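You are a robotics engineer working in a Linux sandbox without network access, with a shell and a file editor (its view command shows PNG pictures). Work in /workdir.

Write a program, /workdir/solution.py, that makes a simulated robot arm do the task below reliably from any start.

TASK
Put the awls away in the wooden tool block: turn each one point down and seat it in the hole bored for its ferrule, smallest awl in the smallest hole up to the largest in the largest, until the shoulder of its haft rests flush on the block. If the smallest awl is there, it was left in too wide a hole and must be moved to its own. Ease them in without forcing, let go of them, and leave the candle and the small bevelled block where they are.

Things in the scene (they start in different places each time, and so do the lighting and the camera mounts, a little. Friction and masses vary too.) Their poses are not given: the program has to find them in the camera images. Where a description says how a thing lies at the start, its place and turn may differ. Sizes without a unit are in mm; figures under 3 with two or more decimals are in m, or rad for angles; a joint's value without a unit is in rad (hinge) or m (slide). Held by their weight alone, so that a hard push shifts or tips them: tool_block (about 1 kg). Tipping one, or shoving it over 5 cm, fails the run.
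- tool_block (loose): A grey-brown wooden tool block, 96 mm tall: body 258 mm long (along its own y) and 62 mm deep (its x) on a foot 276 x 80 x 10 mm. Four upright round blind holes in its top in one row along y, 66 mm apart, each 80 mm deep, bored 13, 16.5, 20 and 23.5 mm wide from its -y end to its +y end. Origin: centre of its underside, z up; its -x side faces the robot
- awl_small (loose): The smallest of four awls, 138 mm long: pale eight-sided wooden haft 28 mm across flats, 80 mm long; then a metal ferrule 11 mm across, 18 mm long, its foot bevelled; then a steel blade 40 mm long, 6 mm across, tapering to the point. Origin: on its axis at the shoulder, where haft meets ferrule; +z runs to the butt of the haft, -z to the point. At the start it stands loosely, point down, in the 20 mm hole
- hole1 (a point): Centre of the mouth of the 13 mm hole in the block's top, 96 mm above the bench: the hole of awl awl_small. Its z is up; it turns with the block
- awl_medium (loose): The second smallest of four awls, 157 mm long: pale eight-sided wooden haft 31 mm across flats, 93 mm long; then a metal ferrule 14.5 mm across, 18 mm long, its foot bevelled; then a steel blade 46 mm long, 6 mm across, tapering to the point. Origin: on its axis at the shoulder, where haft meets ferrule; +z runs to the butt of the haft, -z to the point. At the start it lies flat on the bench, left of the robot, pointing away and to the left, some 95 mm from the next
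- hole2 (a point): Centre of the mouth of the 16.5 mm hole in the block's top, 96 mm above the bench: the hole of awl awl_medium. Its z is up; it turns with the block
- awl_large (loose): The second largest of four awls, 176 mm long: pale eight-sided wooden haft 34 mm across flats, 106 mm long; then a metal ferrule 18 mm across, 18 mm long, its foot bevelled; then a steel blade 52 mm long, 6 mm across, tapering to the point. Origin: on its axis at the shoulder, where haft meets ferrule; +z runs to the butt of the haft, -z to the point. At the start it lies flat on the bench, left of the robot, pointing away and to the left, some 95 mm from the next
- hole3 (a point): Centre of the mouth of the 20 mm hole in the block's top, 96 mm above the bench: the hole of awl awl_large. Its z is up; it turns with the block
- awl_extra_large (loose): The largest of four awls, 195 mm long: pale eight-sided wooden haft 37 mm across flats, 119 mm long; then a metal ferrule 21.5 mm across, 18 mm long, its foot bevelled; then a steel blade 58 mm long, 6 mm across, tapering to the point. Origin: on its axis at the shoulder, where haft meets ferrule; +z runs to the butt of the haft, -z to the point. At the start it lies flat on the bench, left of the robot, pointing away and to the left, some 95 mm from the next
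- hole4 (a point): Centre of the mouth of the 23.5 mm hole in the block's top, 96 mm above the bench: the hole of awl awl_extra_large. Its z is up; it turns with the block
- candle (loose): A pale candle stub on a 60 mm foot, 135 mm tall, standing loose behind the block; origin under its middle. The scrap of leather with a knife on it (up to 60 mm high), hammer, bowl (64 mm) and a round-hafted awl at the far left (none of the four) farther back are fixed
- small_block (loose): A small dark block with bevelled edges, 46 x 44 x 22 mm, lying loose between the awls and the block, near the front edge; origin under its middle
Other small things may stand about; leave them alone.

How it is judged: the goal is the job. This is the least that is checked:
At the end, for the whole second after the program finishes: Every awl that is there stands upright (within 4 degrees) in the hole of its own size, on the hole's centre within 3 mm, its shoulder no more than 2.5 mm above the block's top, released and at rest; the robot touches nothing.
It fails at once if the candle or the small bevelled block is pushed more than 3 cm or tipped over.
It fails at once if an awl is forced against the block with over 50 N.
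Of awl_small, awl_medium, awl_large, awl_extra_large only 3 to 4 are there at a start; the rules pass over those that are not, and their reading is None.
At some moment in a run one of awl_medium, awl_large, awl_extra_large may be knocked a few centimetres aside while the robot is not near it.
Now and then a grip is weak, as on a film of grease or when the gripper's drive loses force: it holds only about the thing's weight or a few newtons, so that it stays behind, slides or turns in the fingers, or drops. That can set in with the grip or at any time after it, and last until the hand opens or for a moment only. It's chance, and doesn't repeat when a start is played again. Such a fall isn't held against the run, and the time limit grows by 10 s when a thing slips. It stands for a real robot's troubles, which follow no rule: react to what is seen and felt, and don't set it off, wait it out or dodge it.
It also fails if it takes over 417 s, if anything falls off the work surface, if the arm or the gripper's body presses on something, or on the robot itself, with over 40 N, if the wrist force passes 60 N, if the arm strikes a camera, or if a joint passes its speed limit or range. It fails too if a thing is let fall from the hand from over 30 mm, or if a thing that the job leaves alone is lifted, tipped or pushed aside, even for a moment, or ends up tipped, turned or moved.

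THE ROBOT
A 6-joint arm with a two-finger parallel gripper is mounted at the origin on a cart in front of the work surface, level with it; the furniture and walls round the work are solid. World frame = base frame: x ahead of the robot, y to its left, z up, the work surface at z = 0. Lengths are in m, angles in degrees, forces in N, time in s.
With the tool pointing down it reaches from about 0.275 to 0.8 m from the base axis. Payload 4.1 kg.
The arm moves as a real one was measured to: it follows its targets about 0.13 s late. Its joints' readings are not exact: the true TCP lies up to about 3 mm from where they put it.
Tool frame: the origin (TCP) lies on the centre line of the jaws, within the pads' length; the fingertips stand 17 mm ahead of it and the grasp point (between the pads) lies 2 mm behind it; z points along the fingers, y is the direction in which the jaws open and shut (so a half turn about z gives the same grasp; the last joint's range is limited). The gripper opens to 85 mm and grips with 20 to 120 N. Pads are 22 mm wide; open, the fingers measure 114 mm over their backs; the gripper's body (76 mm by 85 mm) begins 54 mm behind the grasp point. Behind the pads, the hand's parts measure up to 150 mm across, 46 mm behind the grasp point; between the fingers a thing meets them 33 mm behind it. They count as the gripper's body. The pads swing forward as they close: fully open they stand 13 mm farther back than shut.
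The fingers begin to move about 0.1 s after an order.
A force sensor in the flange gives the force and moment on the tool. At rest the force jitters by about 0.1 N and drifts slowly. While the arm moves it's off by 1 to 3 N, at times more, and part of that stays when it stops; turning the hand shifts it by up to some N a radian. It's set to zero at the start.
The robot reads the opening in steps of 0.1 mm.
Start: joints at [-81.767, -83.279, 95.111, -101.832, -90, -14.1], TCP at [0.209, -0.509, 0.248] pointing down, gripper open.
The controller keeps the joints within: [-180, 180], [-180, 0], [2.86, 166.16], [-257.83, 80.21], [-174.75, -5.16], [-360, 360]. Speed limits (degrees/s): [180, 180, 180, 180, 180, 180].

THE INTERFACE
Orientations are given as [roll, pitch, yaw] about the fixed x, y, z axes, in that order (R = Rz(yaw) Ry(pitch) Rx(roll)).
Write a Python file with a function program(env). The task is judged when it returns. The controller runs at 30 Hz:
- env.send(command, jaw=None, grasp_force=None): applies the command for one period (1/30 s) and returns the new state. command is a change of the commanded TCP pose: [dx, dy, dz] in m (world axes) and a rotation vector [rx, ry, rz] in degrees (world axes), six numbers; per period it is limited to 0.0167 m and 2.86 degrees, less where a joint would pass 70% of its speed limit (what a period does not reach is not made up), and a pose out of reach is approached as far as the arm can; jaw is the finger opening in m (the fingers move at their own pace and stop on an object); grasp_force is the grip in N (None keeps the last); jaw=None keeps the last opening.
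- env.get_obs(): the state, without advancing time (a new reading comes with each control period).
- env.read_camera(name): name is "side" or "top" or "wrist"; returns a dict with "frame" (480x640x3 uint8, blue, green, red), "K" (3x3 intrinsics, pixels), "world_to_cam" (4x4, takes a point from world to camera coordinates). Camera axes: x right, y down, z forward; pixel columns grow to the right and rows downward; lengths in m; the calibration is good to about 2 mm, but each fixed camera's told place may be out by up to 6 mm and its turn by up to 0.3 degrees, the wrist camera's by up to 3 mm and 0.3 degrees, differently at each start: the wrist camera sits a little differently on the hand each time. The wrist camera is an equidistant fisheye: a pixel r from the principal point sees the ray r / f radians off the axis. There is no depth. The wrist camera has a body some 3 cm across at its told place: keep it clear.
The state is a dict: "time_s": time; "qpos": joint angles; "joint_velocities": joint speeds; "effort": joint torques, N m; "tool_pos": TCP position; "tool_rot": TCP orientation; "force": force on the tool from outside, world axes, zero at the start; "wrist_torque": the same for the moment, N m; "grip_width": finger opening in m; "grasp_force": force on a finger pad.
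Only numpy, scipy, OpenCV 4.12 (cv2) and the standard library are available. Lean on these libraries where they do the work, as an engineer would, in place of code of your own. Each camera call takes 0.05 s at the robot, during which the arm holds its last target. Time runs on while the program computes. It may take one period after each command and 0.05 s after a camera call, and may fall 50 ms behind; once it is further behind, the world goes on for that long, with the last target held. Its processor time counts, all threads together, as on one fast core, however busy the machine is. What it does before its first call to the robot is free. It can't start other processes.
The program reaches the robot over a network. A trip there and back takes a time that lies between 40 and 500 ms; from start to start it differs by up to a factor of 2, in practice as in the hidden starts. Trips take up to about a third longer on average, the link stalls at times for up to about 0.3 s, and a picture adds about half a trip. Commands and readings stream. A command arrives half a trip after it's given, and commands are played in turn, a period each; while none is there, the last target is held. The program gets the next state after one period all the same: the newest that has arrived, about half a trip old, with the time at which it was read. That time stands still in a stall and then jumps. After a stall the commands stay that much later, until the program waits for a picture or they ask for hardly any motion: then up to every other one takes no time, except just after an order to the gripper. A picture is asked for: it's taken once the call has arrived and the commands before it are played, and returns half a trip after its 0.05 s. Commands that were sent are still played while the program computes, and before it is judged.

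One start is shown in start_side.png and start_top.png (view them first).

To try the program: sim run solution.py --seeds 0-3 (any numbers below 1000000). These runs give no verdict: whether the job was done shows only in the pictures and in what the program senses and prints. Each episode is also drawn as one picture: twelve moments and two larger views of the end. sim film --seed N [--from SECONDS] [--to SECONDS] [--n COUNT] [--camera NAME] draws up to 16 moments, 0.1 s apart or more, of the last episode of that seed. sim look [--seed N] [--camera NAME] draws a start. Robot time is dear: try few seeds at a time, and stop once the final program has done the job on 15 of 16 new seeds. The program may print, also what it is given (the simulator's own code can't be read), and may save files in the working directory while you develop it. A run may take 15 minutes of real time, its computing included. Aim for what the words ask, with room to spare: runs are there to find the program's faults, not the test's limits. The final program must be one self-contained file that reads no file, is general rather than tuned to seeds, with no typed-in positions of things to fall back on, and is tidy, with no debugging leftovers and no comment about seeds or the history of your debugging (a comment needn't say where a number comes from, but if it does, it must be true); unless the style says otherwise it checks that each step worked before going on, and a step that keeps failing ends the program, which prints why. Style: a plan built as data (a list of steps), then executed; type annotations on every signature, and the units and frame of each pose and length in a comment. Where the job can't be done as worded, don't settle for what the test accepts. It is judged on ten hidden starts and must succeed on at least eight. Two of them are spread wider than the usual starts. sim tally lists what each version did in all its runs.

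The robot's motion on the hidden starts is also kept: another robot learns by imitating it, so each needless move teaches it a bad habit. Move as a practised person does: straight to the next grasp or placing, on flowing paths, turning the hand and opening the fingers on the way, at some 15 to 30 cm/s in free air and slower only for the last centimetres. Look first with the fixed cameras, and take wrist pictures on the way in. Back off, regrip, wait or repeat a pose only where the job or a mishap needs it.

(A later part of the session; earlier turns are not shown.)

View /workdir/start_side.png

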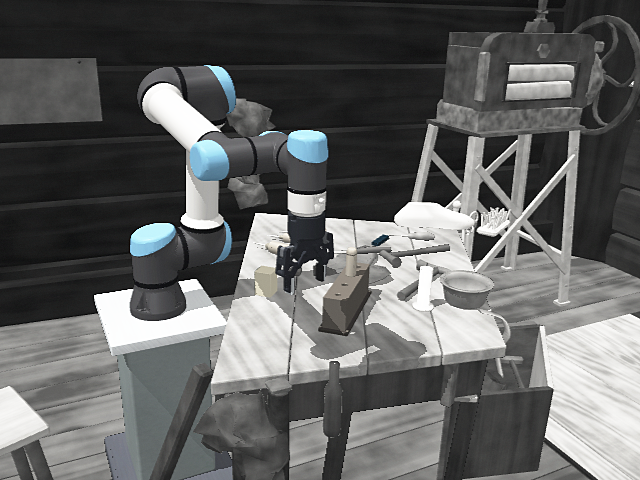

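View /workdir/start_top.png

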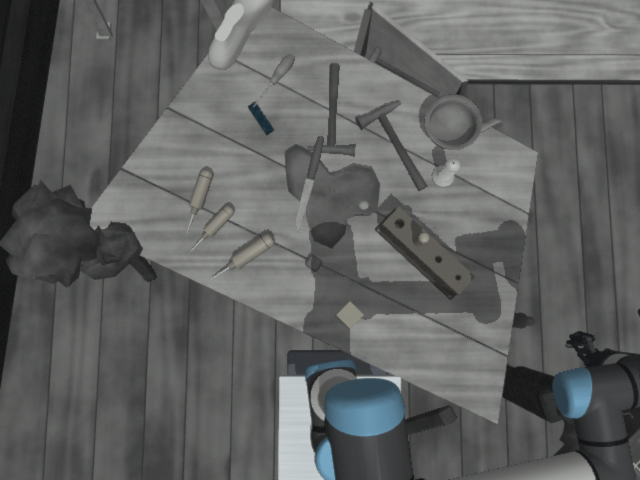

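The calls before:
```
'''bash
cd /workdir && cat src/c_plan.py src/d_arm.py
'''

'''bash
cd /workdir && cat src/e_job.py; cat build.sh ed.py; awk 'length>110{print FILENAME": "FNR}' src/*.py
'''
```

```text

# ---------------------------------------------------------------- reach and clearance

def joint_angles(poses: Array) -> Array:
    """Joints 1 to 5 (n, 5) in degrees for poses (n, 6), elbow up; NaN where out of reach."""
    shoulder, upper, fore, offset, wrist, tool = 0.1625, 0.425, 0.3922, 0.1333, 0.0997, 0.2559  # m
    pointing = Rotation.from_euler("xyz", poses[:, 3:], degrees=True).apply(UP)
    centre = poses[:, :3] - tool * pointing
    with np.errstate(invalid="ignore"):
        q1 = np.arctan2(centre[:, 1], centre[:, 0]) - np.arcsin(offset / np.hypot(*centre[:, :2].T))
        out = np.c_[np.cos(q1), np.sin(q1)]
        q5 = -np.arccos(out[:, 0] * pointing[:, 1] - out[:, 1] * pointing[:, 0])
        lean = np.arctan2(np.sum(out * pointing[:, :2], axis=1), -pointing[:, 2])
        r = np.sum(out * centre[:, :2], axis=1) - wrist * np.cos(lean)
        h = centre[:, 2] - shoulder - wrist * np.sin(lean)
        q3 = np.arccos((r ** 2 + h ** 2 - upper ** 2 - fore ** 2) / (2 * upper * fore))
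        q2 = -np.arctan2(h, r) - np.arctan2(fore * np.sin(q3), upper + fore * np.cos(q3))
    return np.degrees(np.c_[q1, q2, q3, -np.pi / 2 - lean - q2 - q3, q5])


def strain(poses: Array) -> float:
    """How far (degrees) the worst of some poses folds or stretches the arm past what is easy."""
    poses = np.atleast_2d(poses)
    q = joint_angles(poses)
    if np.isnan(q).any():
        return 100.0
    low, high = np.array([-150, -150, 15, -235, -150]), np.array([150, -15, 151, 50, -30])
    centre = poses[:, :3] - 0.2559 * Rotation.from_euler("xyz", poses[:, 3:], degrees=True).apply(UP)
    over_base = 200 * (0.22 - np.hypot(*centre[:, :2].T).min())
    return float(max(0.0, (low - q).max(), (q - high).max(), over_base))


def hand_points(opening: float) -> Array:
    """Points (n, 3) on the fingers, linkage, body and camera, in m in the tool frame."""
    half, tip = opening / 2, fingertip(opening)
    rows = [(0.011, half + y, tip - back) for y in (0, 0.007) for back in (0, 0.01, 0.02, 0.03)]
    rows += [(0.008, half + 0.0145, tip - back) for back in (0.012, 0.022, 0.032)]
    rows += [(0.0195, half + 0.0145, tip - 0.042), (0.008, half + 0.026, tip - 0.044),
             (0.008, half + 0.0325, tip - 0.052), (0.008, half / 2 + 0.048, -0.06), (0.012, 0.069, -0.085)]
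    rows += [(0.038, y, z) for y in (0, 0.02, 0.0425) for z in (-0.056, -0.08, -0.11, -0.15)]
    points = [(i * x, j * y, z) for x, y, z in rows for i in (-1, 0, 1) for j in (-1, 1)]
    return np.vstack([points, box(np.full(2, 0.018), -0.018, 0.018) + (0.073, -0.01, -0.125)])


def awl_points(awl: Awl) -> Array:
    """Points (n, 3) on an awl, in m in its own frame."""
    return lathe([(z, awl.flats / 2) for z in np.linspace(0, awl.haft, 4)]
                 + [(z, 0.003) for z in np.linspace(-awl.reach, -FERRULE_LENGTH, 3)], 4)


def outside(*excess: Array) -> Array:
    """Signed distance from a box or cylinder, given how far points are beyond each of its faces."""
    stack = np.array(excess)
    return np.linalg.norm(np.maximum(stack, 0), axis=0) + np.minimum(stack.max(axis=0), 0)


@dataclass
class Scene:
    """What is known of the bench; all frames and points in the world, in m."""
    block: Frame
    awls: dict = field(default_factory=dict)     # awl -> frame, for those not in the hand
    holes: dict = field(default_factory=dict)    # awl -> the hole it stands in
    starts: dict = field(default_factory=dict)   # awl -> frame at the start, for those that lay
    knife: Optional[Frame] = None
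    bumps: list = field(default_factory=list)    # where a fingertip has met something unseen

    def empty_holes(self) -> list:
        return [hole for hole in range(len(BORES)) if hole not in self.holes.values()]

    def bodies(self, awls: Sequence[Awl]) -> list:
        """Corners of boxes a little larger than the block and than some of the awls."""
        return [apply(self.block, box(FOOT_HALF, 0, BLOCK_TOP))] + [
            apply(self.awls[awl], box(np.full(2, 0.024), 0, awl.haft)) for awl in awls]

    def knife_gap(self, points: Array) -> float:
        """Least distance (m) from world points to the knife and the space under it."""
        if self.knife is None:
            return np.inf
        x, y, z = apply(np.linalg.inv(self.knife), points).T
        top = KNIFE[3] + 0.01 * (x > 0)
        return float(outside(KNIFE[0] - x, x - KNIFE[1], np.abs(y) - KNIFE[2], z - top).min())

    def clearance(self, points: Array, ignore: Optional[Awl] = None) -> float:
        """Least distance (m) from world points to the things known, but for one awl."""
        x, y, z = np.abs(apply(np.linalg.inv(self.block), points)).T
        gaps = [outside(x - BLOCK_HALF[0], y - BLOCK_HALF[1], z - BLOCK_TOP),
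                outside(x - FOOT_HALF[0], y - FOOT_HALF[1], z - 0.010)]
        gaps += [np.linalg.norm(points - bump, axis=1) - 0.012 for bump in self.bumps]
        for awl, place in self.awls.items():
            if awl != ignore:
                x, y, z = apply(np.linalg.inv(place), points).T
                r = np.hypot(x, y)
                gaps += [outside(r - 0.52 * awl.flats, -z, z - awl.haft + 0.002),
                         outside(r - awl.ferrule / 2, z, -z - FERRULE_LENGTH),
                         outside(r - 0.003, z, -z - awl.reach)]
        return min(float(np.min(gaps)), self.knife_gap(points))


# ---------------------------------------------------------------- choosing grasps

LEAN = 35.0          # degrees the hand leans towards the point of a lying awl
AWKWARD = 10.0       # the cost above which an awl is put down and gripped afresh
LOWEST_GRIP = 0.054  # m above the shoulder: any lower and the hand would not clear the candle


@dataclass
class Grasp:
    pose: Pose
    opening: float   # m, on the way in
    width: float     # m, of what the pads close on
    room: float      # m, the narrowest gap the fingers pass through
    direct: bool     # the awl can go to its hole in this grip
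    cost: float


def backed(pose: Pose, distance: float) -> Pose:
    """The pose drawn back along the fingers by a distance in m."""
    return np.r_[pose[:3] - distance * frame_of(pose)[:3, 2], pose[3:]]


def shifted(pose: Pose, offset: Array) -> Pose:
    """The pose moved by a world offset in m."""
    return np.r_[pose[:3] + offset, pose[3:]]


def grasp_lying(scene: Scene, awl: Awl) -> Grasp:
    """The best grasp of a lying awl: leaning, mid-haft, with room here and at its hole."""
    place, best = scene.awls[awl], None
    wish = max(0.5 * awl.haft, LOWEST_GRIP)
    # Stations: m from the shoulder. The last is on the ferrule, for a haft that is hemmed in.
    stations = [*sorted(np.arange(wish - 0.048, awl.haft - 0.012, 0.006), key=lambda s: abs(s - wish)), -0.014]
    for lean in (LEAN, 28.0, 46.0, 0.0, -30.0):
        seating = None
        for station in stations:
            direct = lean > 20 and station > LOWEST_GRIP - 0.013
            base = 0.04 * abs(lean - LEAN) ** 0.7 + 25 * abs(station - wish)
            base += 1.5 * (station < LOWEST_GRIP - 0.001) + (0 if direct else AWKWARD)
            butt_in_palm = lean > LEAN and awl.haft - station > 0.028
            if butt_in_palm or (best is not None and base > best.cost):
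                continue
            width, tilt = awl.flats if station > 0 else awl.ferrule, np.radians(abs(lean))
            # The lowest corner of the pads stays 4.5 mm above what the awl lies on.
            lift = 0.0045 + fingertip(width) * np.cos(tilt) + 0.011 * np.sin(tilt) - awl.flats / 2
            pose = np.r_[apply(place, UP * station) + UP * lift, 180, -lean, heading(-place[:3, 2])]
            base += strain(np.array([pose, backed(pose, 0.05), shifted(pose, 0.06 * UP)]))
            if direct:
                if seating is None:
                    seating = choose_seating(scene, awl, np.linalg.inv(frame_of(pose)) @ place)[0]
                base += min(seating, 0.8 * AWKWARD)
            for margin in (0.008, 0.005, 0.0025):
                opening = width + 2 * margin
                hand = hand_points(opening)
                swept = np.vstack([hand, hand[hand[:, 2] > -0.02] - 0.025 * UP, hand[hand[:, 2] > -0.02] - 0.045 * UP])
                room = min(margin, scene.clearance(apply(frame_of(pose), swept), awl))
                cost = base + 150 * max(0.0, 0.008 - room) + 2500 * max(0.0, 0.002 - room)
                if best is None or cost < best.cost:
                    best = Grasp(pose, opening, width, room, direct, cost)
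    return best


def viewing_pose(grasp: Pose) -> Pose:
    """Where to look from on the way to a lying awl; leaning less if that is hard to reach."""
    return min((backed(np.r_[grasp[:4], share * grasp[4], grasp[5]], 0.09) for share in (1, 0.7, 0.4, 0.1)),
               key=strain)


def raised(pose: Pose, up: float, inwards: float) -> Pose:
    """The pose moved up and towards the robot's base, both in m."""
    return shifted(pose, np.r_[-inwards * pose[:2] / np.hypot(*pose[:2]), up])


def upright_hand(hole: Frame, turn: float, pitch: float, height: float) -> Pose:
    """Hand over a hole, from the robot's side turned by turn, with the camera underneath."""
    return np.r_[hole[:3, 3] + UP * height, 180, pitch, heading(-hole[:3, 0]) + turn]


def behind(pose: Pose, back: float, up: float) -> Pose:
    """The pose moved back (level, towards the wrist) and up, both in m."""
    yaw = np.radians(pose[5])
    return shifted(pose, np.array([back * np.cos(yaw), back * np.sin(yaw), up]))


def hole_cost(scene: Scene, awl: Awl, pose: Pose, turn: float) -> float:
    """How awkward it is to work at a hole from a pose."""
    room = scene.clearance(apply(frame_of(pose), hand_points(awl.flats + 0.014)), awl)
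    reach = strain(np.array([pose, behind(pose, 0.035, 0.05), behind(pose, 0.06, awl.reach + 0.06)]))
    return 0.02 * abs(turn) + 0.1 * reach ** 2 + 400 * max(0.0, 0.008 - room) + 20 * (room < 0.002)


def grasp_standing(scene: Scene, awl: Awl, on_flats: bool) -> Grasp:
    """The best grasp of an awl standing in a hole, square to two flats if these are known."""
    place, hole = scene.awls[awl], hole_frame(scene.block, scene.holes[awl])
    spin = heading(place[:3, 0]) - heading(hole[:3, 0])
    turns = spin % 45 + np.array([-90, -45, 0, 45]) if on_flats else np.arange(-40, 41, 10)
    options = []
    for turn in turns:
        for pitch in (45.0, 90 - LEAN):
            if pitch > 45 or awl.haft - LOWEST_GRIP < 0.03:
                pose = upright_hand(hole, turn, pitch, 0)
                pose[:3] = apply(place, UP * LOWEST_GRIP)
                there = np.r_[pose[:3] - hole[:3, 3] + hole_frame(scene.block, awl.hole)[:3, 3], pose[3:]]
                cost = hole_cost(scene, awl, pose, turn) + hole_cost(scene, awl, there, 0) / 2 + pitch / 100
                options.append(Grasp(pose, awl.flats + 0.018, awl.flats, 0.009, True, cost))
    return min(options, key=lambda grasp: grasp.cost)


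def seating_pose(hand: Pose, held: Frame, hole: Frame) -> Pose:
    """The pose nearest in turn to hand that stands the awl (held: in the tool frame) in a hole."""
    turned = Rotation.from_euler("xyz", hand[3:], degrees=True)
    turned = Rotation.align_vectors(UP, turned.apply(held[:3, 2]))[0] * turned
    angles = hand[3:] + wrapped(turned.as_euler("xyz", degrees=True) - hand[3:])
    return np.r_[hole[:3, 3] - turned.apply(held[:3, 3]), angles]


def choose_seating(scene: Scene, awl: Awl, held: Frame, wish: float = 0.0) -> tuple:
    """Cost and pose of the easiest way to seat an awl, held at a frame in the tool frame.

    wish: the turn of the hand from square to the block to keep if possible, in degrees.
    """
    hole = hole_frame(scene.block, awl.hole)
    pitch = np.degrees(np.arctan2(-held[0, 2], -held[2, 2]))
    best = (np.inf, None)
    if 10 < pitch < 68:
        for turn in sorted(range(-60, 61, 10), key=abs):
            if 0.02 * abs(turn) < best[0]:
                pose = seating_pose(upright_hand(hole, wish + turn, pitch, 0), held, hole)
                best = min(best, (hole_cost(scene, awl, pose, turn), pose), key=lambda option: option[0])
    return best


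def free_place(scene: Scene, awl: Awl) -> Optional[Frame]:
    """Where an awl can be laid: at or between the places in which awls lay at the start."""
    best, most = None, 0.02
    for one, other in combinations_with_replacement(scene.starts.values(), 2):
        place = lying_frame((*(one + other)[:2, 3] / 2, awl.flats / 2), heading(-(one + other)[:3, 2]))
        room = min(scene.clearance(apply(place, awl_points(awl)), awl), 0.05)
        if room > most:
            best, most = place, room
    return best


def choose_order(scene: Scene, awls: Sequence[Awl]) -> list:
    """The order for some lying awls that leaves most room; smallest first if that will do."""
    best, least = list(awls), np.inf
    for order in permutations(sorted(awls, key=lambda awl: awl.hole)):
        after, cost = replace(scene, awls=dict(scene.awls), holes=dict(scene.holes)), 0.0
        for awl in order:
            if cost < least:
                grasp = grasp_lying(after, awl)
                cost += grasp.cost
                if not grasp.direct and free_place(after, awl) is None:
                    cost += 3 * AWKWARD
                after.awls[awl], after.holes[awl] = hole_frame(scene.block, awl.hole), awl.hole
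        if cost < least:
            best, least = list(order), cost
        if least < 2:
            break
    return best


# ---------------------------------------------------------------- moving

PERIOD = 1 / 30      # s
SPEED = 0.28         # m/s in free air
CREEP = 0.018        # m/s when feeling for contact
LEAD = 0.005         # m; the arm gives about 1 mm for 6 N
TURN_SPEED = 78.0    # degrees/s, of the hand
JOINT_SPEED = 100.0  # degrees/s
RAMP = 0.35          # s from rest to full speed
GRIP = 30.0          # N


def curve(waypoints: Sequence[Pose]) -> Array:
    """Poses (n, 6) from the first waypoint to the last, rounding off those between."""
    controls = np.array([waypoints[0], *waypoints, waypoints[-1]])
    spline = BSpline(np.arange(len(controls) + 3), controls, 2)
    return spline(np.linspace(2, len(controls), 30 * len(waypoints)))


def timed(path: Array, leaving: float, arriving: float) -> Array:
    """One pose per period along a path, slowed near its two ends to the speeds (m/s) given."""
    length = np.linalg.norm(np.diff(path[:, :3], axis=0), axis=1)
    turns = Rotation.from_euler("xyz", path[:, 3:], degrees=True)
    angle = np.degrees((turns[1:] * turns[:-1].inv()).magnitude())
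    swing = np.abs(np.diff(joint_angles(path), axis=0))
    gone = np.cumsum(length) - length / 2
    speed = np.minimum(SPEED, np.minimum(leaving + 5 * gone, arriving + 4 * (length.sum() - gone)))
    lasts = np.max([length / speed, angle / TURN_SPEED, swing.max(axis=1) / JOINT_SPEED,
                    (swing[:, 0] + angle) / (1.2 * JOINT_SPEED)], axis=0)
    clock = np.r_[0, np.cumsum(lasts + 1e-9)]
    ramp = max(2, round(min(RAMP, clock[-1]) / PERIOD))
    rate = np.convolve(np.ones(int(np.ceil(clock[-1] / PERIOD))), np.hanning(ramp + 2)[1:-1])
    ticks = np.cumsum(rate) / rate.sum() * clock[-1]
    return np.array([np.interp(ticks, clock, column) for column in path.T]).T


class Arm:
    """Streams poses to the robot, and watches the force and the grip as it goes."""

    def __init__(self, env: Any) -> None:
        self.env, self.state = env, env.get_obs()
        self.pose = np.r_[self.state["tool_pos"], self.state["tool_rot"]]   # as last commanded
        self.pose[3] %= 360
        # The last joint's angle is about wrist_zero + first joint - yaw, in degrees.
        self.wrist_zero = self.state["qpos"][5] - self.state["qpos"][0] + self.pose[5]
        self.jaw = float(self.state["grip_width"])   # m, as last commanded
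        self.holding: Optional[float] = None         # m, width of what is in the fingers
        self.gripped_at = self.pose                  # where the fingers last closed
        self.forces = deque([self.state["force"]], maxlen=9)
        self.trail = [self.pose]                     # the poses of the present move

    def send(self, pose: Pose) -> None:
        turn = Rotation.from_euler("xyz", [pose[3:], self.pose[3:]], degrees=True)
        change = np.r_[pose[:3] - self.pose[:3], (turn[0] * turn[1].inv()).as_rotvec(degrees=True)]
        self.state = self.env.send(change, jaw=self.jaw, grasp_force=GRIP)
        self.pose = pose
        self.forces.append(self.state["force"])
        self.trail.append(pose)

    def wait_for(self, condition: Callable[[], bool], seconds: float) -> bool:
        for _ in range(round(seconds / PERIOD)):
            if condition():
                return True
            self.send(self.pose)
        return condition()

    def dropped(self) -> bool:
        return self.holding is not None and self.state["grip_width"] < self.holding - 0.008

    def slack(self) -> bool:
        return self.holding is not None and self.state["grasp_force"] < 0.4 * GRIP

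    def unwound(self, goal: Pose) -> Pose:
        """The goal with the yaw nearest the present one that the last joint can reach."""
        yaws = self.pose[5] + wrapped(goal[5] - self.pose[5]) + np.array([0, -360, 360])
        wrist = self.wrist_zero + heading(goal[:3]) - 15 - yaws
        return np.r_[goal[:5], min(yaws[np.abs(wrist) < 310], key=lambda yaw: abs(yaw - self.pose[5]))]

    def follow(self, waypoints: Sequence[Pose], leaving: float = SPEED, arriving: float = SPEED,
               opening: Optional[float] = None) -> None:
        """One flowing move; the fingers go to an opening (m) half way along."""
        path = curve([self.pose, *waypoints])
        if strain(path) > 25:
            raise Mishap("the way there is out of reach")
        poses = timed(path, leaving, arriving)
        self.forces.clear()
        self.trail = [self.pose]
        for i, pose in enumerate(poses):
            if opening is not None and i >= len(poses) // 2:
                self.jaw = opening
            self.send(pose)
            if i > 12 and np.linalg.norm(self.forces[-1] - self.forces[0]) > 14:
                self.back_off()
                raise Mishap("met something on the way")
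            barely_lifted = np.linalg.norm((pose - self.gripped_at)[:3]) < 0.04
            if self.dropped() or (self.slack() and barely_lifted):
                for ahead in np.cumsum(np.linspace(1, 0, 8)[1:-1]):
                    self.send(np.array([np.interp(i + ahead, np.arange(len(poses)), c) for c in poses.T]))
                raise Mishap("the awl slipped out of the fingers" if self.dropped() else "the grip went slack")

    def back_off(self) -> None:
        """Go back along the way come, to 8 mm short of where the arm has got to."""
        trail = np.array(self.trail)[::-1]
        gaps = np.linalg.norm(trail[:, :3] - self.state["tool_pos"], axis=1)
        reached = int(gaps.argmin())
        beyond = np.flatnonzero(gaps[reached:] > 0.008)
        for pose in trail[1:reached + beyond[0] + 1 if len(beyond) else None]:
            self.send(pose)

    def ease(self, goal: Array, limit: float, last_lead: float = LEAD) -> bool:
        """Creep straight to a world point (m); True if a push back of limit (N) stops it first.

        The target runs only LEAD ahead of the reported place, and last_lead (m) near the goal,
        which bounds the force however late the readings come.
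        """
        start, rest = self.pose, np.median(self.forces, axis=0)
        length = np.linalg.norm(goal - start[:3])
        way, sent = (goal - start[:3]) / max(length, 1e-9), 0.0
        for _ in range(round((5 + length / 0.004) / PERIOD)):
            reached = (self.state["tool_pos"] - start[:3]) @ way
            push = self.state["force"] - rest
            if -push @ way > limit or np.linalg.norm(push) > 3 * limit:
                self.send(shifted(start, way * min(reached, sent)))
                return True
            if reached > length - 0.0004 or self.dropped():
                return False
            lead = np.clip(0.5 * (length - reached - 0.004), last_lead, LEAD)
            sent = max(sent, min(sent + CREEP * PERIOD, reached + lead, length))
            self.send(shifted(start, way * sent))
        return True

    def close(self) -> float:
        """Shut the fingers; the width (m) at which they stop."""
        before, self.jaw, self.gripped_at = self.state["grip_width"], 0.0, self.pose
        readings: dict = {}

        def stopped() -> bool:
            readings[self.state["time_s"]] = self.state["grip_width"]
            last = list(readings.values())[-4:]
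            return len(last) == 4 and np.ptp(last) < 0.0004 and last[-1] < before - 0.002

        self.wait_for(stopped, 2.5)
        return float(self.state["grip_width"])
```

```text

# ---------------------------------------------------------------- the job

class Job:
    """The steps of the job, and what they have learnt so far."""

    def __init__(self, env: Any) -> None:
        self.env, self.arm = env, Arm(env)
        self.home = self.arm.pose
        # The wrist camera in the tool frame: as told, and then as measured from the pads.
        self.told_mount = np.linalg.inv(env.read_camera("wrist")["world_to_cam"] @ frame_of(self.home))
        self.mount: Optional[Frame] = None
        self.top_error = np.zeros(3)   # m, world: where the wrist camera sees things, less the top one
        top = self.top_view()
        self.scene = Scene(find_block(top))
        self.scene.awls = find_lying(top, AWLS[1:])
        self.scene.starts = dict(self.scene.awls)
        self.expect_standing(AWLS[0], WRONG_HOLE)
        self.scene.knife = find_knife(top, self.scene.bodies(list(self.scene.awls)))
        self.seen: set = set()              # awls that the wrist camera has shown to be there
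        self.ruled_out: list = []           # m, world: where it has shown a seeming awl to be none
        self.seated: set = set()
        self.grasp: Optional[Grasp] = None
        self.held: Optional[Awl] = None
        self.in_hand = np.eye(4)            # the held awl in the tool frame
        self.taken_from = np.eye(4), None   # its frame before, and its hole if it stood in one
        self.seat_pose = self.home

    # -- looking

    def top_view(self) -> View:
        picture = self.env.read_camera("top")
        self.arm.state = self.env.get_obs()
        return View(picture, False, frame(self.top_error) @ np.linalg.inv(picture["world_to_cam"]))

    def wrist_view(self) -> tuple:
        """A wrist picture, and the tool's frame when it was taken."""
        picture = self.env.read_camera("wrist")
        self.arm.state = self.env.get_obs()
        tool = np.linalg.inv(self.told_mount @ picture["world_to_cam"])
        if self.mount is None:
            self.mount = self.measure_mount(View(picture, True, self.told_mount))
        return View(picture, True, tool @ self.mount), tool

    def measure_mount(self, view: View) -> Frame:
        """The wrist camera's true place in the tool frame, from where it sees the open pads."""
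        model = pads_model(self.arm.state["grip_width"])
        rough = fit(view, model, np.eye(4), (0.002, 0.002, 1e-4, 0.01, 0.01, 0.01), (10, 5)).frame
        pads = max((fit(view, model, rough @ frame((-0.18 * z, 0, z)), (0.002, 0.002, 0.002, 0.01, 0.01, 0.01),
                        (2, 2, 2)) for z in (0, -0.002, 0.002)), key=lambda f: f.support)
        trusted = pads.support > 0.6 and np.abs(pads.frame[:3, 3]).max() < 0.004
        return np.linalg.inv(pads.frame) @ self.told_mount if trusted else self.told_mount

    def expect_standing(self, awl: Awl, hole: int) -> None:
        self.scene.awls[awl], self.scene.holes[awl] = hole_frame(self.scene.block, hole), hole

    def forget(self, awl: Awl) -> None:
        self.scene.awls.pop(awl, None)
        self.scene.holes.pop(awl, None)
        self.seated.discard(awl)

    def measure_block(self, view: View, first: bool = False) -> None:
        model, guess = block_model(self.scene.empty_holes()), self.scene.block
        guess = frame(guess[:3, 3], (0, 0, heading(guess[:3, 0])))
        found = Fit(guess, 0.0)
        if not first:
            found = fit(view, model, guess, (0.002, 0.002, 0.001, 0.3, 0.3, 0.5), (6, 3, 2), 295)
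        if found.support < 0.7:
            found = max(found, fit(view, model, guess, (0.01, 0.01, 0.002, 0.3, 0.3, 1.5),
                                   (26, 13, 6, 3, 2), 295), key=lambda f: f.support)
        if found.support < 0.5:
            raise Mishap("the block is not where it was")
        if first:
            self.top_error = (found.frame[:3, 3] - guess[:3, 3]) * (1, 1, 0)
            for awl in self.lying():
                self.scene.awls[awl] = self.scene.starts[awl] = frame(self.top_error) @ self.scene.awls[awl]
            if self.scene.knife is not None:
                self.scene.knife = frame(self.top_error) @ self.scene.knife
        for awl in self.scene.holes:
            self.scene.awls[awl] = found.frame @ np.linalg.inv(self.scene.block) @ self.scene.awls[awl]
        self.scene.block = found.frame

    def measure_standing(self, view: View, awl: Awl, hole: int) -> Optional[Frame]:
        """Where an awl stands in a hole, sunk in or caught on the rim, if it does."""
        model, mouth = awl_model(awl, seated=True), hole_frame(self.scene.block, hole)
        for rise, spread in ((0, (0.003, 0.003, 0.0007, 1, 1, 20)), (0.017, (0.004, 0.004, 0.005, 8, 8, 20))):
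            best = max((fit(view, model, mouth @ frame((0, 0, rise), (0, 0, spin)), spread, (14, 6, 3, 2))
                        for spin in (-15, 0, 15)), key=lambda f: f.support)
            # Fewer edges will do if its upper haft is warmer than what is seen beside it.
            upper = apply(best.frame, np.outer(np.linspace(0.6, 0.9, 9), UP * awl.haft))
            left, haft, right = (
                np.median(sample(view.warmth, view.pixels(upper + side * awl.flats * view.camera[:3, 0])[None]))
                for side in (-0.75, 0, 0.75))
            if best.support > (0.65 if haft - min(left, right) > 0.04 else 0.85):
                return best.frame
        return None

    def measure_lying(self, view: View, awl: Awl) -> None:
        """Measure an awl and those near it; search for any that is not where it was."""
        def refined(other: Awl, guess: Frame) -> Fit:
            flat = lying_frame((*guess[:2, 3], other.flats / 2), heading(-guess[:3, 2]))
            found = fit(view, awl_model(other), flat, (0.002, 0.005, 0.005, 3, 0.3, 0.3), (14, 7, 3, 2))
            if found.support < 0.75 and self.astray(other, guess):   # it may lie on top of something
                loose = fit(view, awl_model(other), flat, (0.012, 0.01, 0.012, 5, 8, 12), (24, 14, 8, 4, 2))
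                found = max(found, loose, key=lambda f: f.support)
            return found

        here = self.scene.awls[awl][:3, 3]
        fits = {other: refined(other, self.scene.awls[other]) for other in self.lying()
                if np.linalg.norm(self.scene.awls[other][:3, 3] - here) < 0.12}
        if min(f.support for f in fits.values()) < 0.75:
            for other, guess in self.find_loose(view, here).items():
                found = refined(other, guess)
                if found.support > max(0.6, fits[other].support + 0.05 if other in fits else 0):
                    fits[other] = found
        good = {other: f for other, f in fits.items() if f.support > 0.6}
        for other, found in sorted(good.items(), key=lambda item: item[1].support):
            for rival in self.lying():   # two awls cannot share a place: one was sized wrongly
                if rival != other and np.linalg.norm((self.scene.awls[rival] - found.frame)[:3, 3]) < 0.018 \
                        and (rival not in good or good[rival].support < found.support):
                    self.forget(rival)
                    self.seen.discard(rival)
            self.scene.awls[other] = found.frame
            self.seen.add(other)
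        if awl not in good or awl not in self.scene.awls:
            self.forget(awl)
            self.ruled_out.append(here)
            raise Mishap("it does not lie where it was seen")

    def measure_held(self, view: View, tool: Frame) -> bool:
        """Measure the awl in the fingers, where it may have slid or turned."""
        model = awl_model(self.held)
        best = fit(view, model, tool @ self.in_hand, (0.002, 0.002, 0.002, 1.5, 1.5, 3), (10, 5, 3, 2), 290)
        if best.support < 0.75:
            guesses = [tool @ frame((0, 0, 0), (0, -turn, 0)) @ self.in_hand @ frame((0, 0, slide))
                       for turn in (0, -15, 15, 30, 50, 70) for slide in (0, -0.015, 0.015, -0.03, -0.045)]
            rough = [fit(view, model, guess, (0.008, 0.002, 0.01, 2, 10, 5), (24, 10, 4), 290)
                     for guess in guesses]
            for start in sorted(rough, key=lambda f: -f.support)[:3]:
                best = max(best, fit(view, model, start.frame, (0.005, 0.002, 0.005, 2, 5, 10), (10, 5, 3, 2), 290),
                           key=lambda f: f.support)
        if best.support > 0.6:
            self.in_hand = np.linalg.inv(tool) @ best.frame
        return best.support > 0.6

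    def astray(self, awl: Awl, place: Frame) -> bool:
        """Whether an awl lies far from its first place, and so perhaps among unseen things."""
        start = self.scene.starts.get(awl)
        return start is None or np.linalg.norm((place - start)[:2, 3]) > 0.07

    def lying(self) -> list:
        return [awl for awl in self.scene.awls if awl not in self.scene.holes]

    def find_loose(self, view: View, near: Optional[Array] = None) -> dict:
        """The awls that lie on the bench in a picture: all, or those near a world point (m)."""
        view.level(self.scene.bodies(list(self.scene.holes)))
        loose = [awl for awl in AWLS if awl not in self.scene.holes and awl != self.held
                 and (awl in self.seen or awl != AWLS[0])]
        return find_lying(view, loose) if near is None else find_lying(view, loose, near[:2] - 0.2, (80, 80))

    def survey(self) -> None:
        """Bring the lying awls up to date from the top camera."""
        for awl, place in self.find_loose(self.top_view()).items():
            known = self.scene.awls.get(awl)
            taken = any(np.linalg.norm((self.scene.awls[other] - place)[:2, 3]) < 0.018
                        for other in self.lying() if other != awl)
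            false = sum(np.linalg.norm((spot - place[:3, 3])[:2]) < 0.02 for spot in self.ruled_out) > 1
            if not taken and not false and (known is None or np.abs((known - place) @ [0, 0, 0.05, 1]).max() > 0.012):
                self.scene.awls[awl] = place

    # -- getting about

    def travel(self, goal: Pose, leave: Sequence[Pose], arrive: Sequence[Array],
               opening: Optional[float] = None, arriving: float = SPEED) -> None:
        """Go to a goal by way of leave, and of the world offsets (m) from it in arrive.

        The middle of the way is raised as far as is needed to pass the block and its awls.
        """
        goal = self.arm.unwound(goal)
        ending = [*(shifted(goal, offset) for offset in arrive), goal]
        start = leave[-1] if leave else self.arm.pose
        body = hand_points(max(self.arm.jaw, opening or 0.0, self.arm.holding or 0.0))
        if self.held:
            body = np.vstack([body, apply(self.in_hand, awl_points(self.held))])
        best, least = [], np.inf
        for rise in (0.0, 0.05, 0.10, 0.15):
            vias = []
            if np.linalg.norm((ending[0] - start)[:2]) > 0.16:
                for share in (0.3, 0.7):
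                    via = start + share * (ending[0] - start)
                    via[:2] *= max(1.0, 0.44 / np.hypot(*via[:2]))
                    via[2] += max(0.0, 0.125 - apply(frame_of(via), body)[:, 2].min()) + rise
                    vias.append(via)
            elif rise:
                vias = [shifted(start, UP * rise), shifted(ending[0], UP * rise)]
            path = curve([self.arm.pose, *leave, *vias, *ending])[::4]
            free = [pose for pose in path if np.linalg.norm((pose - self.arm.pose)[:3]) > 0.075]
            room = self.scene.clearance(np.vstack([apply(frame_of(p), body) for p in (*free, goal)]))
            cost = 10 * rise + 0.1 * strain(path) ** 2 + 600 * max(0.0, 0.016 - room)
            if cost < least:
                best, least = vias, cost
            if least < 10 * rise + 0.5:
                break
        self.arm.follow([*leave, *best, *ending], 0.08 if leave else SPEED, arriving, opening)

    def way_out(self) -> list:
        """The first waypoints out from among things, wherever the hand is."""
        pose = self.arm.pose
        if self.held:
            place = frame_of(pose) @ self.in_hand
            tip = apply(place, -UP * self.held.reach)
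            x, y, z = np.abs(apply(np.linalg.inv(self.scene.block), tip))
            if x < BLOCK_HALF[0] and y < BLOCK_HALF[1] and z < BLOCK_TOP + 0.01:   # the blade is in a hole
                return [shifted(pose, UP * (max(BLOCK_TOP - z, 0) + above)) for above in (0.002, 0.032)]
            if pose[2] > 0.1:
                return []
            if pose[2] < 0.04 and self.scene.knife_gap(apply(place, awl_points(self.held))) < 0.003:
                side = np.sign(apply(np.linalg.inv(self.scene.knife), pose[:3])[1])   # slide out from under it
                pose = shifted(pose, 0.035 * side * self.scene.knife[:3, 1] + 0.002 * UP)
                return [pose, raised(pose, 0.03, 0), raised(pose, 0.11, 0.03)]
            return [raised(pose, 0.05, 0), raised(pose, 0.11, 0.03)]
        if pose[2] < 0.07:
            return [raised(pose, 0.075 - pose[2], 0), raised(pose, 0.11 - pose[2], 0.02)]
        if self.scene.clearance(apply(frame_of(pose), hand_points(self.arm.jaw))) < 0.018 and pose[4] > 0:
            return [behind(pose, 0.03, 0.04), behind(pose, 0.055, 0.085)]
        return []

    def inspect_holes(self, awls: Sequence[Awl], anywhere: bool) -> None:
        """Stand back before the block and see whether some awls are home, or anywhere in it."""
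        middle = self.scene.block @ frame(UP * BLOCK_TOP)
        spots = [behind(upright_hand(middle, turn, pitch, 0), 0.05, 0.17)
                 for turn in (0, -20, 20) for pitch in (40, 30)]
        self.travel(min(spots, key=strain), self.way_out(), [])
        view, _ = self.wrist_view()
        self.measure_block(view)
        for awl in awls:
            self.forget(awl)
            for hole in self.scene.empty_holes():
                if awl not in self.scene.awls and (hole == awl.hole or anywhere):
                    self.confirm(view, awl, hole)

    # -- the steps

    def approach(self, awl: Awl) -> None:
        """Bring the open hand before an awl, measure it from there and choose the grasp."""
        if awl in self.scene.holes:
            first, hole = self.mount is None, self.scene.holes[awl]
            grasp = grasp_standing(self.scene, awl, on_flats=False)
            self.travel(backed(grasp.pose, 0.075), self.way_out(), [], grasp.opening)
            view, _ = self.wrist_view()
            self.measure_block(view, first)
            place = self.measure_standing(view, awl, hole)
            if place is None:
                self.forget(awl)
                raise Mishap("it does not stand in that hole")
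            self.scene.awls[awl] = place
            self.seen.add(awl)
            self.grasp = grasp_standing(self.scene, awl, on_flats=True)
            return
        self.grasp = grasp_lying(self.scene, awl)
        for _ in range(3):
            aim = self.grasp.pose
            self.travel(viewing_pose(aim), self.way_out(), [], self.grasp.opening)
            self.measure_lying(self.wrist_view()[0], awl)
            self.grasp = grasp_lying(self.scene, awl)
            change = self.grasp.pose - aim
            if np.linalg.norm(change[:3]) < 0.04 and np.abs(wrapped(change[3:])).max() < 25:
                return
        raise Mishap("it does not keep still")

    def grip(self, awl: Awl) -> None:
        """Slide the fingers round the awl and close them."""
        arm, grasp = self.arm, self.grasp
        goal = arm.unwound(grasp.pose)
        arm.jaw = grasp.opening
        if awl in self.scene.holes or (grasp.room > 0.0035 and not self.astray(awl, self.scene.awls[awl])):
            arm.follow([backed(goal, 0.05), backed(goal, 0.03), goal], arriving=0.04)
        else:
            arm.follow([backed(goal, 0.052), backed(goal, 0.036)], arriving=0.04)
            if arm.ease(goal[:3], 7.0) and np.linalg.norm((arm.pose - goal)[:3]) > 0.005:
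                tips = [(0, side * (grasp.opening / 2 + 0.005), fingertip(grasp.opening)) for side in (-1, 1)]
                self.scene.bumps += list(apply(frame_of(arm.pose), tips))
                raise Mishap("a finger met something")
        width = arm.close()
        if not grasp.width - 0.004 < width < 1.09 * grasp.width + 0.001:
            raise Mishap(f"the fingers closed to {1000 * width:.1f} mm")
        arm.holding, self.held = width, awl
        self.in_hand = np.linalg.inv(frame_of(arm.pose)) @ self.scene.awls[awl]
        self.in_hand[1, 3] = 0.0   # the pads centre it
        self.taken_from = self.scene.awls[awl], self.scene.holes.get(awl)
        self.forget(awl)

    def carry(self, awl: Awl) -> None:
        """Turn the awl point down on the way to its hole, and measure both from just short of it."""
        arm = self.arm
        for _ in range(3):
            turn = wrapped(arm.pose[5] - heading(-self.scene.block[:3, 0])) if arm.pose[4] > 10 else 0.0
            cost, seat = choose_seating(self.scene, awl, self.in_hand, np.clip(turn, -45, 45))
            if cost > AWKWARD or not self.grasp.direct:
                break
            look = behind(seat, 0.03, awl.reach + 0.03)
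            far = np.linalg.norm((look - arm.pose)[:2]) > 0.2
            self.travel(look, self.way_out(), [behind(look, 0.04, 0.04)[:3] - look[:3]] if far else [])
            view, tool = self.wrist_view()
            measured = not arm.dropped() and self.measure_held(view, tool)
            if arm.wait_for(arm.dropped, 0.0 if measured else 0.8):
                raise Mishap("the awl slipped out of the fingers")
            if measured:
                self.measure_block(view)
                self.seat_pose = seating_pose(arm.pose, self.in_hand, hole_frame(self.scene.block, awl.hole))
                change = arm.pose - self.seat_pose
                if np.abs(change[3:]).max() < 8 and change[2] > awl.reach + 0.008:
                    return
        self.lay_down(awl)
        raise Mishap("it had to be put down for a better grip")

    def seat(self, awl: Awl) -> None:
        """Lower the blade into the hole, then ease the ferrule in until the shoulder lands."""
        arm, seat = self.arm, self.seat_pose
        arm.follow([shifted(seat, UP * height) for height in
                    (awl.reach + 0.022, awl.reach + 0.002, FERRULE_LENGTH + 0.003)], arriving=0.02)
        landed = arm.ease(seat[:3] - 0.0025 * UP, 6.0, 0.002)
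        if arm.dropped():
            raise Mishap("the awl slipped out of the fingers")
        if landed and arm.pose[2] - seat[2] < 0.0035:
            return
        # It stopped early or not at all: it is caught on the rim, or has slid in the fingers.
        view, _ = self.wrist_view()
        home = frame_of(seat) @ self.in_hand
        seen = fit(view, awl_model(awl, seated=True), home, (0.002, 0.002, 0.002, 1.5, 1.5, 5), (6, 3, 2), 290)
        if seen.support > 0.75 and np.linalg.norm((seen.frame - home)[:3, 3]) < 0.004:
            return
        arm.follow([shifted(seat, UP * (awl.reach + 0.04))], leaving=0.05)
        raise Mishap("the ferrule did not go in")

    def release(self, awl: Awl) -> None:
        """Open the fingers, looking for the next awl meanwhile."""
        self.let_go()
        self.expect_standing(awl, awl.hole)
        self.seated.add(awl)
        if self.lying():
            self.survey()
        self.await_opening(awl)

    def withdraw(self, awl: Optional[Awl]) -> None:
        """Take the hand away; see that every awl stands home and none is left lying."""
        self.inspect_holes(list(self.seated), anywhere=False)
        self.survey()
        if self.lying() or self.seen - self.seated:
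            raise Mishap("not every awl stands home")

    # -- helpers of the steps, and recovery

    def let_go(self) -> None:
        self.arm.jaw, self.arm.holding, self.held = self.held.flats + 0.014, None, None
        self.arm.send(self.arm.pose)

    def await_opening(self, awl: Awl) -> None:
        if not self.arm.wait_for(lambda: self.arm.state["grip_width"] > awl.flats + 0.004, 3.0):
            raise Failure("the fingers do not open")

    def confirm(self, view: View, awl: Awl, hole: int) -> None:
        """Note whether an awl stands in a hole, and whether it is home there."""
        place = self.measure_standing(view, awl, hole)
        if place is not None:
            self.scene.awls[awl], self.scene.holes[awl] = place, hole
            offset = np.linalg.inv(hole_frame(self.scene.block, hole)) @ place
            if hole == awl.hole and offset[2, 3] < 0.005 and offset[2, 2] > np.cos(np.radians(4)):
                self.seated.add(awl)

    def lay_down(self, awl: Awl) -> None:
        """Lay the held awl on a free part of the bench, to grip it afresh there."""
        place = free_place(self.scene, awl)
        if place is None:
            raise Failure(f"there is no room to put the {awl.name} down for a better grip")
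        pitch = np.degrees(np.arctan2(-self.in_hand[0, 2], -self.in_hand[2, 2])) - 90
        pose = np.r_[0, 0, 0, 180, np.clip(pitch, -40, 35), heading(-place[:3, 2])]
        hanging = -apply(frame_of(pose) @ self.in_hand, awl_points(awl))[:, 2].min()   # m below the TCP
        pose[:3] = place[:3, 3] - apply(frame_of(pose), self.in_hand[:3, 3])
        pose[2] = max(hanging + 0.012, 0.036)
        self.travel(pose, self.way_out(), [0.08 * UP], arriving=0.04)
        self.arm.ease(np.r_[pose[:2], 0.016], 9.0)
        self.let_go()
        self.await_opening(awl)
        self.scene.awls[awl] = place

    def recover(self, awl: Optional[Awl]) -> None:
        """After a mishap: open a hand that holds nothing, and find each awl that is astray."""
        arm = self.arm
        arm.wait_for(lambda: np.linalg.norm(arm.state["tool_pos"] - arm.pose[:3]) < 0.002, 1.5)
        over_start = np.linalg.norm((arm.pose - arm.gripped_at)[:2]) < 0.01
        if self.held and not arm.dropped():
            if not (arm.slack() and over_start):
                return
            arm.ease(arm.gripped_at[:3], 7.0)   # set it down again, to grip it afresh
        if self.held:
            place, hole = self.taken_from
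            if np.linalg.norm((arm.pose - arm.gripped_at)[:2]) < 0.12:   # most likely it stayed behind
                self.scene.awls[self.held] = place
                if hole is not None:
                    self.scene.holes[self.held] = hole
            self.let_go()
            self.await_opening(awl)
        elif arm.jaw == 0.0:
            arm.jaw = self.grasp.opening
            arm.wait_for(lambda: arm.state["grip_width"] > arm.jaw - 0.002, 3.0)
        if awl is not None and awl not in self.seen:   # it may have been knocked aside
            self.survey()
        for lost in sorted(self.seen, key=lambda other: other.hole):
            if lost in self.seen and lost not in self.scene.awls:
                self.search(lost)

    def search(self, awl: Awl) -> None:
        """Look for an awl from the top, then in the holes, then with the arm out of the way."""
        self.survey()
        if awl not in self.scene.awls:
            self.inspect_holes([awl], anywhere=True)
        if awl not in self.scene.awls:
            self.survey()
        if awl not in self.scene.awls:
            self.travel(self.home, [], [])
            self.survey()
        if awl not in self.scene.awls:
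            print(f"The {awl.name} cannot be found; going on without it.")
            self.seen.discard(awl)


# ---------------------------------------------------------------- the plan

@dataclass(frozen=True)
class Step:
    action: Callable[[Job, Optional[Awl]], None]
    awl: Optional[Awl] = None


FETCH = (Job.approach, Job.grip)
PUT_AWAY = (Job.carry, Job.seat, Job.release)
TRIES = 5   # of one step for one awl


def make_plan(job: Job) -> list:
    """The steps still to do: the awl in the hand, any in a wrong hole, then those on the bench."""
    standing = [awl for awl in job.scene.holes if awl not in job.seated]
    plan = [Step(action, job.held) for action in PUT_AWAY if job.held]
    for awl in standing + choose_order(job.scene, job.lying()):
        plan += [Step(action, awl) for action in FETCH + PUT_AWAY]
    return plan + [Step(Job.withdraw)]


def execute(job: Job) -> None:
    """Run the plan; after a mishap, take stock and plan again."""
    plan, mishaps = make_plan(job), Counter()
    while plan:
        step = plan.pop(0)
        try:
            step.action(job, step.awl)
        except Mishap as mishap:
            label = step.action.__name__ + (f" ({step.awl.name})" if step.awl else "")
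            print(f"{job.arm.state['time_s']:.1f} s, {label}: {mishap}")
            mishaps[step] += 1
            if mishaps[step] >= TRIES:
                raise Failure(f"{label} keeps failing: {mishap}") from mishap
            plan = [Step(Job.recover, step.awl)]
        else:
            if step.action is Job.recover:
                plan = make_plan(job)


def program(env: Any) -> None:
    try:
        job = Job(env)
        execute(job)
    except Failure as failure:
        print(f"Stopped: {failure}")
    else:
        print("Seated:", ", ".join(awl.name for awl in AWLS if awl in job.seated))
cd /workdir; cat src/*.py > solution.py; cat solution.py harness.txt > devrun.py
def rep(f,*pairs):
    s=open(f).read()
    for a,b in zip(pairs[::2],pairs[1::2]):
        assert s.count(a)==1,(s.count(a),a)
        s=s.replace(a,b)
    open(f,'w').write(s)
def between(f,a,b,new):
    s=open(f).read();i=s.index(a);j=s.index(b,i);open(f,'w').write(s[:i]+new+s[j:])
src/b_vision.py: 344
src/b_vision.py: 345
src/b_vision.py: 353
src/c_plan.py: 131
src/c_plan.py: 153
src/d_arm.py: 100
src/e_job.py: 49
src/e_job.py: 92
src/e_job.py: 140
src/e_job.py: 168
src/e_job.py: 218
src/e_job.py: 330
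```

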